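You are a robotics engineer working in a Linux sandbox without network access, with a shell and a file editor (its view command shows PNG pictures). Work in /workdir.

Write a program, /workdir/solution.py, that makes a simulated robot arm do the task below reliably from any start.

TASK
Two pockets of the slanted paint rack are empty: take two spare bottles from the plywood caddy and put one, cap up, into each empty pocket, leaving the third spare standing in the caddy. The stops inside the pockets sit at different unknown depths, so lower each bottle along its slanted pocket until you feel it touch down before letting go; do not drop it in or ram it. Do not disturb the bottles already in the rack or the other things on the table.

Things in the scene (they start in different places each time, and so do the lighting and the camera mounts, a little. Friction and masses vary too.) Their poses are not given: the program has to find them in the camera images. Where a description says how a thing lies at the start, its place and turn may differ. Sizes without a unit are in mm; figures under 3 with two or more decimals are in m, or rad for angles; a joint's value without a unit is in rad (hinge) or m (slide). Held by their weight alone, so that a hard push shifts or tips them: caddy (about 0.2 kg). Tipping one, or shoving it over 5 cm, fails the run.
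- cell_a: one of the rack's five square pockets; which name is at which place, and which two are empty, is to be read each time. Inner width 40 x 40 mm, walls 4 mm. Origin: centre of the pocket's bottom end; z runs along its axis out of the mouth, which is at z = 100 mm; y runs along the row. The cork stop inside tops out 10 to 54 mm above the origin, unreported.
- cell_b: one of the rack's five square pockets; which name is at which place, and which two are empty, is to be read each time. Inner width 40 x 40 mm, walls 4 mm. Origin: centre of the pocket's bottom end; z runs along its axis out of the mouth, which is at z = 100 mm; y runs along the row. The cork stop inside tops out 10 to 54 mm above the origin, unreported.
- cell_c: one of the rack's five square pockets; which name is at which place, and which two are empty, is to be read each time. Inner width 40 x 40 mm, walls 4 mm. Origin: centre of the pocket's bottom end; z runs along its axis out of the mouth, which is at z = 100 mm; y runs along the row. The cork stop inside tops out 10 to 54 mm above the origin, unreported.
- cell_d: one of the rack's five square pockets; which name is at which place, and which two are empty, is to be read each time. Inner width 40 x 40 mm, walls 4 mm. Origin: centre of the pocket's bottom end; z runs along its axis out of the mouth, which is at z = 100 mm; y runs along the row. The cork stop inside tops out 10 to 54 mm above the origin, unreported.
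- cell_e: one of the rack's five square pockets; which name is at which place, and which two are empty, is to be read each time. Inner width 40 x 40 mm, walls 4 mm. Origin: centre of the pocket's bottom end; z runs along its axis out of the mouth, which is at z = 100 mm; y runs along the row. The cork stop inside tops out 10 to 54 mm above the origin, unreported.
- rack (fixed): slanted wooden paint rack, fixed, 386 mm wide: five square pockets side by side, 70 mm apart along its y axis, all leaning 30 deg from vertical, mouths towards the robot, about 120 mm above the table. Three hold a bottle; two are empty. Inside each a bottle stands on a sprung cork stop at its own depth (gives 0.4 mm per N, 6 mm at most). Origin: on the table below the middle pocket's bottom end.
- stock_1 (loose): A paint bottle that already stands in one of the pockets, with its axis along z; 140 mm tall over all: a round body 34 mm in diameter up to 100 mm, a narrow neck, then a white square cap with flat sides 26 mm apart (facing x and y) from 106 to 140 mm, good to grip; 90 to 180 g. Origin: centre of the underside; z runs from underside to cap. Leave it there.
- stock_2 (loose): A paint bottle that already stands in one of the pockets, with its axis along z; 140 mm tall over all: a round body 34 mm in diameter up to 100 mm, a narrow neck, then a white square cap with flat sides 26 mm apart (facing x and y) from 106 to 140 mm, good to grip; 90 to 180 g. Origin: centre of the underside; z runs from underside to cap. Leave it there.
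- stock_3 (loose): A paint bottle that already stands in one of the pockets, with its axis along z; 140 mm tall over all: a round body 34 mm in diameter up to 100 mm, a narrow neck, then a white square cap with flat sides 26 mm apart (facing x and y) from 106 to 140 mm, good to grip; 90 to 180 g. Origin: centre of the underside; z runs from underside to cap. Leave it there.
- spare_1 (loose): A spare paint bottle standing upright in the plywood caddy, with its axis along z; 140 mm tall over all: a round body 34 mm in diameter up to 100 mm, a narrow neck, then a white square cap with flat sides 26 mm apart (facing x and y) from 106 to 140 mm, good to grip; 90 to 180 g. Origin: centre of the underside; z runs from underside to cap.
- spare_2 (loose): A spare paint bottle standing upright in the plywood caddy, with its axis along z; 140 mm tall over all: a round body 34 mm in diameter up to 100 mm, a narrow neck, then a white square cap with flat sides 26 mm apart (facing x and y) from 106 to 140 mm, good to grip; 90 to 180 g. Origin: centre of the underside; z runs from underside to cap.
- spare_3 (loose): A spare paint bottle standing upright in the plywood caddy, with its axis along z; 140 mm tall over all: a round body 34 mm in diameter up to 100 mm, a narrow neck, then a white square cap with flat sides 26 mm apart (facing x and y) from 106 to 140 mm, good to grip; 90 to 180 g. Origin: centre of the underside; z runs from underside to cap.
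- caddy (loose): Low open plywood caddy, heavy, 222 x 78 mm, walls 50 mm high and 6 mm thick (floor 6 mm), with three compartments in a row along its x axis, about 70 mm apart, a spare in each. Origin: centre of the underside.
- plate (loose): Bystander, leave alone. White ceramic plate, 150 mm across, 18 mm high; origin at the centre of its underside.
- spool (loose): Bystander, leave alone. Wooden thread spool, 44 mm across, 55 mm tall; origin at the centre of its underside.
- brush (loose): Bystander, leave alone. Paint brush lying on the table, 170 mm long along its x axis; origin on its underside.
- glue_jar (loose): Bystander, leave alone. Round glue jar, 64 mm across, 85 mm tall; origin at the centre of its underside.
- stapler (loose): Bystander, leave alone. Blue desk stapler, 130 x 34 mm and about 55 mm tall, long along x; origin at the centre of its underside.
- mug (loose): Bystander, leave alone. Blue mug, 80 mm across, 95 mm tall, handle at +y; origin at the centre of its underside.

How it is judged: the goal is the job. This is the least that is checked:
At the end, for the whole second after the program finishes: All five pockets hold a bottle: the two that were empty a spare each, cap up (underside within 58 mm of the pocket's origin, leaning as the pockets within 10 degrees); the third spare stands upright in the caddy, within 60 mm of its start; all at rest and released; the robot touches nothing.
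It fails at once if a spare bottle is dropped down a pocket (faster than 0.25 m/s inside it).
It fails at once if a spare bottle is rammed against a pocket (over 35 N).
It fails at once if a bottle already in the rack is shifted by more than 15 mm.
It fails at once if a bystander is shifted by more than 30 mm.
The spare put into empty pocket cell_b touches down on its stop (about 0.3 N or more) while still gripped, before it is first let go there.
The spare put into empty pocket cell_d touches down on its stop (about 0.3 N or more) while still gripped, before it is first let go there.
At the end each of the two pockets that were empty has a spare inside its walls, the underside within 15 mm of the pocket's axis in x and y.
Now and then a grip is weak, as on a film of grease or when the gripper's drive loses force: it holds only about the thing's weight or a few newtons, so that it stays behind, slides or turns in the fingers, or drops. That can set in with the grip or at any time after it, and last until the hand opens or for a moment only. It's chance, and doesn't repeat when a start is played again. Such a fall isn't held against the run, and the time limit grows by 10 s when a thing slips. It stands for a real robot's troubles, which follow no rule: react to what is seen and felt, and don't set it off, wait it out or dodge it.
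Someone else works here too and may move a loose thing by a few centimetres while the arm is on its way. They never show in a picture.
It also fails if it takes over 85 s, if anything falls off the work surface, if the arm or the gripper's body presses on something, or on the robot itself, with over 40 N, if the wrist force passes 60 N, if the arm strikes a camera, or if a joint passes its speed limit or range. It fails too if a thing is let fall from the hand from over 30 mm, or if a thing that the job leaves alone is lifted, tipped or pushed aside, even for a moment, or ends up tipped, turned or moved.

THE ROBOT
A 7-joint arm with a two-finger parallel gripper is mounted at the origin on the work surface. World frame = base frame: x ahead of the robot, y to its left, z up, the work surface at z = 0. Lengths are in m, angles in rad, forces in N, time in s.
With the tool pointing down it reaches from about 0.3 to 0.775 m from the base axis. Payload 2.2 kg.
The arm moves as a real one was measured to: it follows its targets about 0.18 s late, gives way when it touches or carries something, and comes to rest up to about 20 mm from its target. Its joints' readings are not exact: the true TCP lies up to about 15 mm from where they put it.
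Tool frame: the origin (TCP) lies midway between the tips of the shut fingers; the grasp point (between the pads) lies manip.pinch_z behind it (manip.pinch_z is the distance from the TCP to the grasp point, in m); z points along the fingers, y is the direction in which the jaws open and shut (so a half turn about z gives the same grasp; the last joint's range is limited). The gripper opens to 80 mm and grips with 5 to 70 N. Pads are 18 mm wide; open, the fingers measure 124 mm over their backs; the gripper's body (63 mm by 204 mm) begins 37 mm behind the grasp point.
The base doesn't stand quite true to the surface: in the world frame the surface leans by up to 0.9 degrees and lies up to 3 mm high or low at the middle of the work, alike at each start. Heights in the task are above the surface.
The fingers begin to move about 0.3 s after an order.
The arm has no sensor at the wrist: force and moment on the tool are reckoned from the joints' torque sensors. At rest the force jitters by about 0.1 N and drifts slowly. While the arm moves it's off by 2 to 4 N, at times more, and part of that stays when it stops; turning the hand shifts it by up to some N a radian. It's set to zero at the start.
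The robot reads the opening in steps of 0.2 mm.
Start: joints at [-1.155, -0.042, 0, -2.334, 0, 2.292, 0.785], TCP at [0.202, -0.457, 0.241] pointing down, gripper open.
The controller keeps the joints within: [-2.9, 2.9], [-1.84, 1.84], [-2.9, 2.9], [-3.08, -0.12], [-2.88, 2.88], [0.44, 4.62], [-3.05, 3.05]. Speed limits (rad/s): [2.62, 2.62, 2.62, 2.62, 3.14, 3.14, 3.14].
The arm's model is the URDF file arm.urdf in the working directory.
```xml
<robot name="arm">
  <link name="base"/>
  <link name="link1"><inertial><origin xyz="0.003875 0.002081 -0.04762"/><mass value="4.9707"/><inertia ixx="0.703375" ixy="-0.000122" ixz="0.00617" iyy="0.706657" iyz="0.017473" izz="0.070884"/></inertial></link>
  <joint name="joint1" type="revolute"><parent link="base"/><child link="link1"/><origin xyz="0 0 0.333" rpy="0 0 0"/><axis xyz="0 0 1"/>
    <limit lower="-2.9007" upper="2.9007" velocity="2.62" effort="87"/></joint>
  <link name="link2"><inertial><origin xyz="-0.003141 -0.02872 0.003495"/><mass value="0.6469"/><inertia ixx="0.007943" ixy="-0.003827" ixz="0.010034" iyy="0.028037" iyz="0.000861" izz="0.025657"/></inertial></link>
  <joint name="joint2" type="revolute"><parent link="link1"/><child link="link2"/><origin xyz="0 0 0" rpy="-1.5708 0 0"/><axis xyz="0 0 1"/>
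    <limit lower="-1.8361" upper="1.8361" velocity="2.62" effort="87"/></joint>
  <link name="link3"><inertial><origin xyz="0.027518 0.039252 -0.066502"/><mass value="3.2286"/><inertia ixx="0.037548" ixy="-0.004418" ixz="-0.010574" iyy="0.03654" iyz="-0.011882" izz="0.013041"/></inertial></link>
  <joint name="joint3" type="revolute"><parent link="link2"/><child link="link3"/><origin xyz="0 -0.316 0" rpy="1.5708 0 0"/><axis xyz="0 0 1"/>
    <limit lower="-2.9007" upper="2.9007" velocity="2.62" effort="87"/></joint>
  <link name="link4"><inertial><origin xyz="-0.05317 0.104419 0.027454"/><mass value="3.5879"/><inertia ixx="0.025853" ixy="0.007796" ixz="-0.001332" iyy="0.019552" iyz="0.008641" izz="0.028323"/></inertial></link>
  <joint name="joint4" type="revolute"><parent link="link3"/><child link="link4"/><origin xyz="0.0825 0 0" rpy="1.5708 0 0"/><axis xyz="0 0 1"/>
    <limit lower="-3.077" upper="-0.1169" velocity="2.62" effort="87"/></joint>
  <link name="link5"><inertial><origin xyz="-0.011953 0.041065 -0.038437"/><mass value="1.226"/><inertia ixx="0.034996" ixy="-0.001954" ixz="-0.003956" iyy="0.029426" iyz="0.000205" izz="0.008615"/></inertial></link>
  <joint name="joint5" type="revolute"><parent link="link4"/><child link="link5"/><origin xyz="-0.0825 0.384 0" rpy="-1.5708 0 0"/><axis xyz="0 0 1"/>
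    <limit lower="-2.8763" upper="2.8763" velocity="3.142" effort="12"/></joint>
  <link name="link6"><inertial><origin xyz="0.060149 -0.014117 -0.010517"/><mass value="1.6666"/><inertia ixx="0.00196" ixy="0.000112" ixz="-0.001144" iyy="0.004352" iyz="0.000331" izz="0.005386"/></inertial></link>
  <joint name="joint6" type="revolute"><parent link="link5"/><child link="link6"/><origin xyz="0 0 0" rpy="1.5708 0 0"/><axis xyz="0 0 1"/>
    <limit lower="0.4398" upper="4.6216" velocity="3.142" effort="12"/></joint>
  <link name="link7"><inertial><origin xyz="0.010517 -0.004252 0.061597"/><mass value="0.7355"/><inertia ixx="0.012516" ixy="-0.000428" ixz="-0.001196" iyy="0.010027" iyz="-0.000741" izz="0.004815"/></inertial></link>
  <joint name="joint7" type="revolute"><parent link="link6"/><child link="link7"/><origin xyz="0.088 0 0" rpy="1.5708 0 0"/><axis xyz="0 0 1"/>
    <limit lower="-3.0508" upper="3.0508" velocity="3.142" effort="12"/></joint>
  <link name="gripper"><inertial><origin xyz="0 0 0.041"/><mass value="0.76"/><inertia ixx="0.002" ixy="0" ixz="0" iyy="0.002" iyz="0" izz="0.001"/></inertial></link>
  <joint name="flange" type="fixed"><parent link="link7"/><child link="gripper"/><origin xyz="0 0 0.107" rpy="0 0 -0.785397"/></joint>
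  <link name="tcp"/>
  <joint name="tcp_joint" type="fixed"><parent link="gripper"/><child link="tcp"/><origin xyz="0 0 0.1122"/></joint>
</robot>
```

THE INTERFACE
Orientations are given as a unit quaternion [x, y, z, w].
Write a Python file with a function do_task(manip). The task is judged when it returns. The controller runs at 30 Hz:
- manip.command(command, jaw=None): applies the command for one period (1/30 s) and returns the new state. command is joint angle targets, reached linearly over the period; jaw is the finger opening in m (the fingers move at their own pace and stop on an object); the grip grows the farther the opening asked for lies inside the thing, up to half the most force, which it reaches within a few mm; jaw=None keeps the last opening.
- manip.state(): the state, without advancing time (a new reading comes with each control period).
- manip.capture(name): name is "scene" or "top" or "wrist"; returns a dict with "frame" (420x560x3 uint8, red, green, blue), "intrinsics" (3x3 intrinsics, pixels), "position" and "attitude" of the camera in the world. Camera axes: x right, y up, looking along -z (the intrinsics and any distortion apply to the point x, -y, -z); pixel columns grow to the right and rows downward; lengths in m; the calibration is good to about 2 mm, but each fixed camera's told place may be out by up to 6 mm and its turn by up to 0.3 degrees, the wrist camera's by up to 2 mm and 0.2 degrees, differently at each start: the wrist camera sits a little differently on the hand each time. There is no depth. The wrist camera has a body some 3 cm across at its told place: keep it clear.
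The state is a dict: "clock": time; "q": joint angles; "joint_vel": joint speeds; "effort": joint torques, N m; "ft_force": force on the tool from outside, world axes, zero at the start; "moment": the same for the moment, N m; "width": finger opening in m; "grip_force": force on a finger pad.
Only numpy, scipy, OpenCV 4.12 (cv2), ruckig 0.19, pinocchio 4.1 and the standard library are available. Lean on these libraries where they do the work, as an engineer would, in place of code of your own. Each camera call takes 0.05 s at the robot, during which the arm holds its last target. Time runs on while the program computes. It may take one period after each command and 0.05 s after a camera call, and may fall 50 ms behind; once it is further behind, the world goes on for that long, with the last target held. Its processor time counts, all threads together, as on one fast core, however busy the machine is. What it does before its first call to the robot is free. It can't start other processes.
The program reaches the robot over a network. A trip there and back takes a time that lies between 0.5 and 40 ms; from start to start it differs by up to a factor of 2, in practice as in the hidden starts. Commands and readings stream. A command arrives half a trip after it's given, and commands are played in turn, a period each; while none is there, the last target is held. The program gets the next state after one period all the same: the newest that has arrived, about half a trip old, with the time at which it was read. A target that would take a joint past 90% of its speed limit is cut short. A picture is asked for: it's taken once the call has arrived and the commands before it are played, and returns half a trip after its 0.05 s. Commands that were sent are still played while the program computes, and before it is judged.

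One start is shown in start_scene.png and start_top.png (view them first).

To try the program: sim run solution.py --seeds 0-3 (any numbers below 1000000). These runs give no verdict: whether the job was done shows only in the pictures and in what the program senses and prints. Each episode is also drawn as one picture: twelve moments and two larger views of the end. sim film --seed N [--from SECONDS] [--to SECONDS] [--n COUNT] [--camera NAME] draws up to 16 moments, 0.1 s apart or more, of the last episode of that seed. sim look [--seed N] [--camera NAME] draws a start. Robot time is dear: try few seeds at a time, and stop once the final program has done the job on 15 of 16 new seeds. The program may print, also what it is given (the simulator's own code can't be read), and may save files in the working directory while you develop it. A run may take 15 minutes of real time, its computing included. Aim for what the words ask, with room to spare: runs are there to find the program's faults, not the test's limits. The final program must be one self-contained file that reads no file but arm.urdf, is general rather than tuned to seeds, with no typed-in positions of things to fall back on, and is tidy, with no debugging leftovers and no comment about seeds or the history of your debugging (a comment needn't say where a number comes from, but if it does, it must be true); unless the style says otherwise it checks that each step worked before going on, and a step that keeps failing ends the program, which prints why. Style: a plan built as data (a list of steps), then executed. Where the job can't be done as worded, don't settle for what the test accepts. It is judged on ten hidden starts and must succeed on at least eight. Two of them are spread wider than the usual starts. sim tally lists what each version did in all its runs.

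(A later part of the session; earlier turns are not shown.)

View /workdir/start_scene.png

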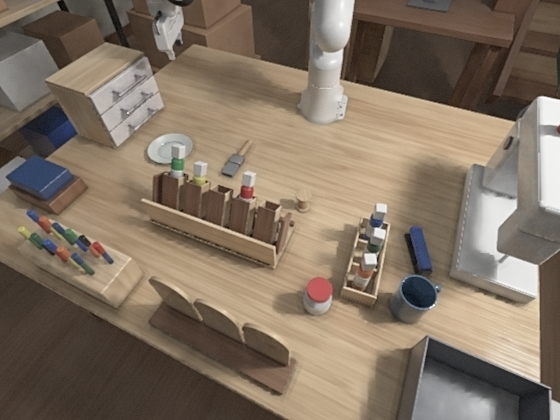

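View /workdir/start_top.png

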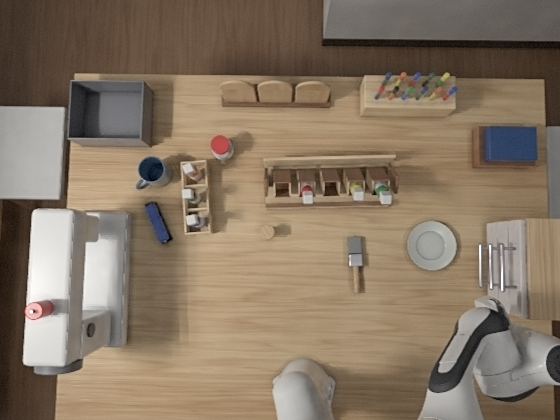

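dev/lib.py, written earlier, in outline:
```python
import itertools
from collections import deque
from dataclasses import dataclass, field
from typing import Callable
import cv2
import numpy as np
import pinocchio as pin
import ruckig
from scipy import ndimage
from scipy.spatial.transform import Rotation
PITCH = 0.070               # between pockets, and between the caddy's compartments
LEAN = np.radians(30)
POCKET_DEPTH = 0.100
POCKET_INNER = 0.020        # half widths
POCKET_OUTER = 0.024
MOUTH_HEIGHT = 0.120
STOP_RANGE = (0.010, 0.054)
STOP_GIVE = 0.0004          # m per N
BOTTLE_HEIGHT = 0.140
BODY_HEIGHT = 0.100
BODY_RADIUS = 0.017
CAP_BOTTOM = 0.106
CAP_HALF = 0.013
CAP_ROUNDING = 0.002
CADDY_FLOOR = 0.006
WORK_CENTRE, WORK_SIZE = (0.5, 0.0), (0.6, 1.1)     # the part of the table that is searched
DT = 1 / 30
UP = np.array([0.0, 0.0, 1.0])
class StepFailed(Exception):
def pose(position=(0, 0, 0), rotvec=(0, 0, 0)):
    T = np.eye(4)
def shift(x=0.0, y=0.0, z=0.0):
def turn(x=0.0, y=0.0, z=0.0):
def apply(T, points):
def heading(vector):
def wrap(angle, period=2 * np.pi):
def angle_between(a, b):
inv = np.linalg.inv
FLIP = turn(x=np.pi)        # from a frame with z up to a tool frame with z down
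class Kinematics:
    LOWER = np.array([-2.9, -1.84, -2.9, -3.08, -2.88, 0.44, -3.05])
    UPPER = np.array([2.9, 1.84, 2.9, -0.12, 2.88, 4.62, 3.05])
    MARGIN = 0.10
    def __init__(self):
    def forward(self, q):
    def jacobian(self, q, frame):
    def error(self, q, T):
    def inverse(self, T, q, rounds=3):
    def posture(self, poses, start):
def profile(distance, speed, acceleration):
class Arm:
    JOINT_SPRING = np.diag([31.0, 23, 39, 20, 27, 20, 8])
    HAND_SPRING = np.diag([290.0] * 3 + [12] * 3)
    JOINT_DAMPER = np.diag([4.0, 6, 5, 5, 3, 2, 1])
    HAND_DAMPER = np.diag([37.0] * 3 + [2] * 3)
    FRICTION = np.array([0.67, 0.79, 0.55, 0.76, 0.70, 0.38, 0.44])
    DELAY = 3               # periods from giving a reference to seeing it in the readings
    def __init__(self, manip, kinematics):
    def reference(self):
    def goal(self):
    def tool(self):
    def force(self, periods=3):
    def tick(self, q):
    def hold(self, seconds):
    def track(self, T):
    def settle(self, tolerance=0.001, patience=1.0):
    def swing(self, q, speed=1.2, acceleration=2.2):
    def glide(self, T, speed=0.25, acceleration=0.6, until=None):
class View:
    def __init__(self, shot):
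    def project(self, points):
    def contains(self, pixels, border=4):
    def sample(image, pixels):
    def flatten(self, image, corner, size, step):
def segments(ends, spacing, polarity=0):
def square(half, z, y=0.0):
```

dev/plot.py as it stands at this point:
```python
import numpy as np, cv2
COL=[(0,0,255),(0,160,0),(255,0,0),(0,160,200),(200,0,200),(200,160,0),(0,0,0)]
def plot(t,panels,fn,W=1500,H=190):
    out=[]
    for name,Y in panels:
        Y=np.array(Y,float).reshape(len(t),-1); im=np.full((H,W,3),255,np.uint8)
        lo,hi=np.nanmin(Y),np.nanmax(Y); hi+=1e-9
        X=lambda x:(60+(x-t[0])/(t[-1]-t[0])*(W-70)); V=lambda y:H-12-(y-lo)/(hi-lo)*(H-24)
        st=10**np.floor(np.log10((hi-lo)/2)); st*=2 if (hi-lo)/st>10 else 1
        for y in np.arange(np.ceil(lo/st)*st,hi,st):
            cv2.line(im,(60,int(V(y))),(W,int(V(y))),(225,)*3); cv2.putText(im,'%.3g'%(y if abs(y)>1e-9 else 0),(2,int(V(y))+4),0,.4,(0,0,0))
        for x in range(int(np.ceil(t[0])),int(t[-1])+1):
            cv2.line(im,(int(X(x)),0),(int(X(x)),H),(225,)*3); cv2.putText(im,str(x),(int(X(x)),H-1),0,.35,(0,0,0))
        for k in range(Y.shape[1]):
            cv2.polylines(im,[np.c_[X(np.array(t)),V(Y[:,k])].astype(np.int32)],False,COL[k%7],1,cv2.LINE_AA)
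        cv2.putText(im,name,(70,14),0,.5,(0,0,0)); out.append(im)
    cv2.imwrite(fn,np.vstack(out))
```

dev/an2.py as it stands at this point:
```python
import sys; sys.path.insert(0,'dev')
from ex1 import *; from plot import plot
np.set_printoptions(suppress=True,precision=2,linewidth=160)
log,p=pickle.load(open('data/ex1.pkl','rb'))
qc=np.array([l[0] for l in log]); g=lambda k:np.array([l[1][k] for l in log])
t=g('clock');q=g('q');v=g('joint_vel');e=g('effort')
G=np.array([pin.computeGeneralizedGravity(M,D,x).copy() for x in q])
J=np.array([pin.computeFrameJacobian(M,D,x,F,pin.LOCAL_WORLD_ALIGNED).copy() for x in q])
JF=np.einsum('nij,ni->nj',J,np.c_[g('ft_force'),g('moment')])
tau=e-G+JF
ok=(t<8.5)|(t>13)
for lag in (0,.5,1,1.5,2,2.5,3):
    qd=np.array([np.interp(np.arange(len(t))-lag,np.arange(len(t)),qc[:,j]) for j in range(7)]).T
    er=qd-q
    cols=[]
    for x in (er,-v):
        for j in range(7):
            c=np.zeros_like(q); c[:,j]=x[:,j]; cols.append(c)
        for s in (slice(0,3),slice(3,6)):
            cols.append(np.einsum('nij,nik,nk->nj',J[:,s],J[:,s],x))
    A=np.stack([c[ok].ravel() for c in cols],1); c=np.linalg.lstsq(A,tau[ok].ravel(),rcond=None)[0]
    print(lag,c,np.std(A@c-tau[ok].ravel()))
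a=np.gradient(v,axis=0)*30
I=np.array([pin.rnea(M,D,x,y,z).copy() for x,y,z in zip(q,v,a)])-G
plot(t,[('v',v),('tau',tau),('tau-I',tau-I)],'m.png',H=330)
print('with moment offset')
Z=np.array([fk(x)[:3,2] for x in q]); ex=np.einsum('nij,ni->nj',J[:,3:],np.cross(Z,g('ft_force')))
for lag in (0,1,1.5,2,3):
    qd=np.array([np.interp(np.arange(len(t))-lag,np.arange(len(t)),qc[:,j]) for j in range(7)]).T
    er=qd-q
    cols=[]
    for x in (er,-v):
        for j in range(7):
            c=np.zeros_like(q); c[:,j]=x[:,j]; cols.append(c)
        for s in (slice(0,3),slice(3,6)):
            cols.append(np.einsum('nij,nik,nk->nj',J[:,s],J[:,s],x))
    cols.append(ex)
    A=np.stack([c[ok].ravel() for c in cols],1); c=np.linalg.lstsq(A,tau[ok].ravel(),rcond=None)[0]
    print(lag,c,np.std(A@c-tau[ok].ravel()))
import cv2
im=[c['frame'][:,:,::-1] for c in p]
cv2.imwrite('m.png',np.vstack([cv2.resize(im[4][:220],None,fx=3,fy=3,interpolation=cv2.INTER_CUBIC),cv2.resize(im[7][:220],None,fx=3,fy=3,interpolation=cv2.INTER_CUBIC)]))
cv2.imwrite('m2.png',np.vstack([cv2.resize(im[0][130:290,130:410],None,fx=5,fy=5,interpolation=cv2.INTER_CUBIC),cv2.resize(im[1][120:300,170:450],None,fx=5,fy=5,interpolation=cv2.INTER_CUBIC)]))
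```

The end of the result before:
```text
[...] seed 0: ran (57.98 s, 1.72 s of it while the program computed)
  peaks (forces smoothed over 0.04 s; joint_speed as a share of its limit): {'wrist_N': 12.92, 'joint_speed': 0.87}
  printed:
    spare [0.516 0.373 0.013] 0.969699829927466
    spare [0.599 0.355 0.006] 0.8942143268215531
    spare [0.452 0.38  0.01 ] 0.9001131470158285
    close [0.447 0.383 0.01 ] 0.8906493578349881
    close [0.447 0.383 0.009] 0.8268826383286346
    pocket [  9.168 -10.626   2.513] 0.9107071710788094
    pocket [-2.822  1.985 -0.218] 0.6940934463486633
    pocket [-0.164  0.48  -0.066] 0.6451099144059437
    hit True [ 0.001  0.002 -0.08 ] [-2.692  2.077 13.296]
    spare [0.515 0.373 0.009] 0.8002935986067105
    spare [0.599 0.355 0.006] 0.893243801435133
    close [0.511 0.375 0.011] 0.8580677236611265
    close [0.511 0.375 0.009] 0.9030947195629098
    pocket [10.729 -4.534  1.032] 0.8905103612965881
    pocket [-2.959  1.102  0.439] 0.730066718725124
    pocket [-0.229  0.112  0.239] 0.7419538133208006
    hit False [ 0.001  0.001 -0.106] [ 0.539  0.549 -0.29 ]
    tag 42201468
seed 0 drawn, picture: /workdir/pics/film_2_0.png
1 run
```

View /workdir/pics/film_2_0.png

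```bash
cd /workdir; cat > dev/show.py <<'E'
import sys,pickle; sys.path.insert(0,'dev')
from lib import *; from plot import plot
kin=Kinematics()
log,pics=pickle.load(open(f'data/run_{sys.argv[1]}.pkl','rb'))
t0,t1=(float(sys.argv[2]),float(sys.argv[3])) if len(sys.argv)>2 else (0,200)
L=[l for l in log if t0<=l['clock']<=t1]; g=lambda k:np.array([l[k] for l in L],float)
t=g('clock'); T=np.array([kin.forward(q) for q in g('q')]); R=np.array([kin.forward(q) for q in g('ref')])
P=T[:,:3,3]+.118*T[:,:3,2]; PR=R[:,:3,3]+.118*R[:,:3,2]; e=P-np.vstack([PR[:1]]*3+[PR[:-3]])
tool=lambda v:np.einsum('nij,ni->nj',T[:,:3,:3],v)
plot(t,[('bottom',P),('err tool mm',np.clip(tool(e)*1e3,-15,15)),('F tool',tool(g('ft_force'))),('v',g('joint_vel')),('width,jaw',np.c_[g('width'),np.nan_to_num(g('jaw'))]*1e3),('grip',g('grip_force'))],'m.png',W=1700,H=210)
w=[c for c in pics if c['name']=='wrist' and t0<=c['state']['clock']<=t1]
im=[cv2.putText(c['frame'][:,:,::-1].copy(),'%.1f'%c['state']['clock'],(5,20),0,.7,(0,255,0),2) for c in w]
while len(im)%4 or not im: im.append(np.zeros((420,560,3),np.uint8))
cv2.imwrite('m2.png',np.vstack([np.hstack([x[:,60:520] for x in im[i:i+4]]) for i in range(0,len(im),4)]))
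E
python3 dev/show.py 42201468
```

View /workdir/m.png

View /workdir/m2.png

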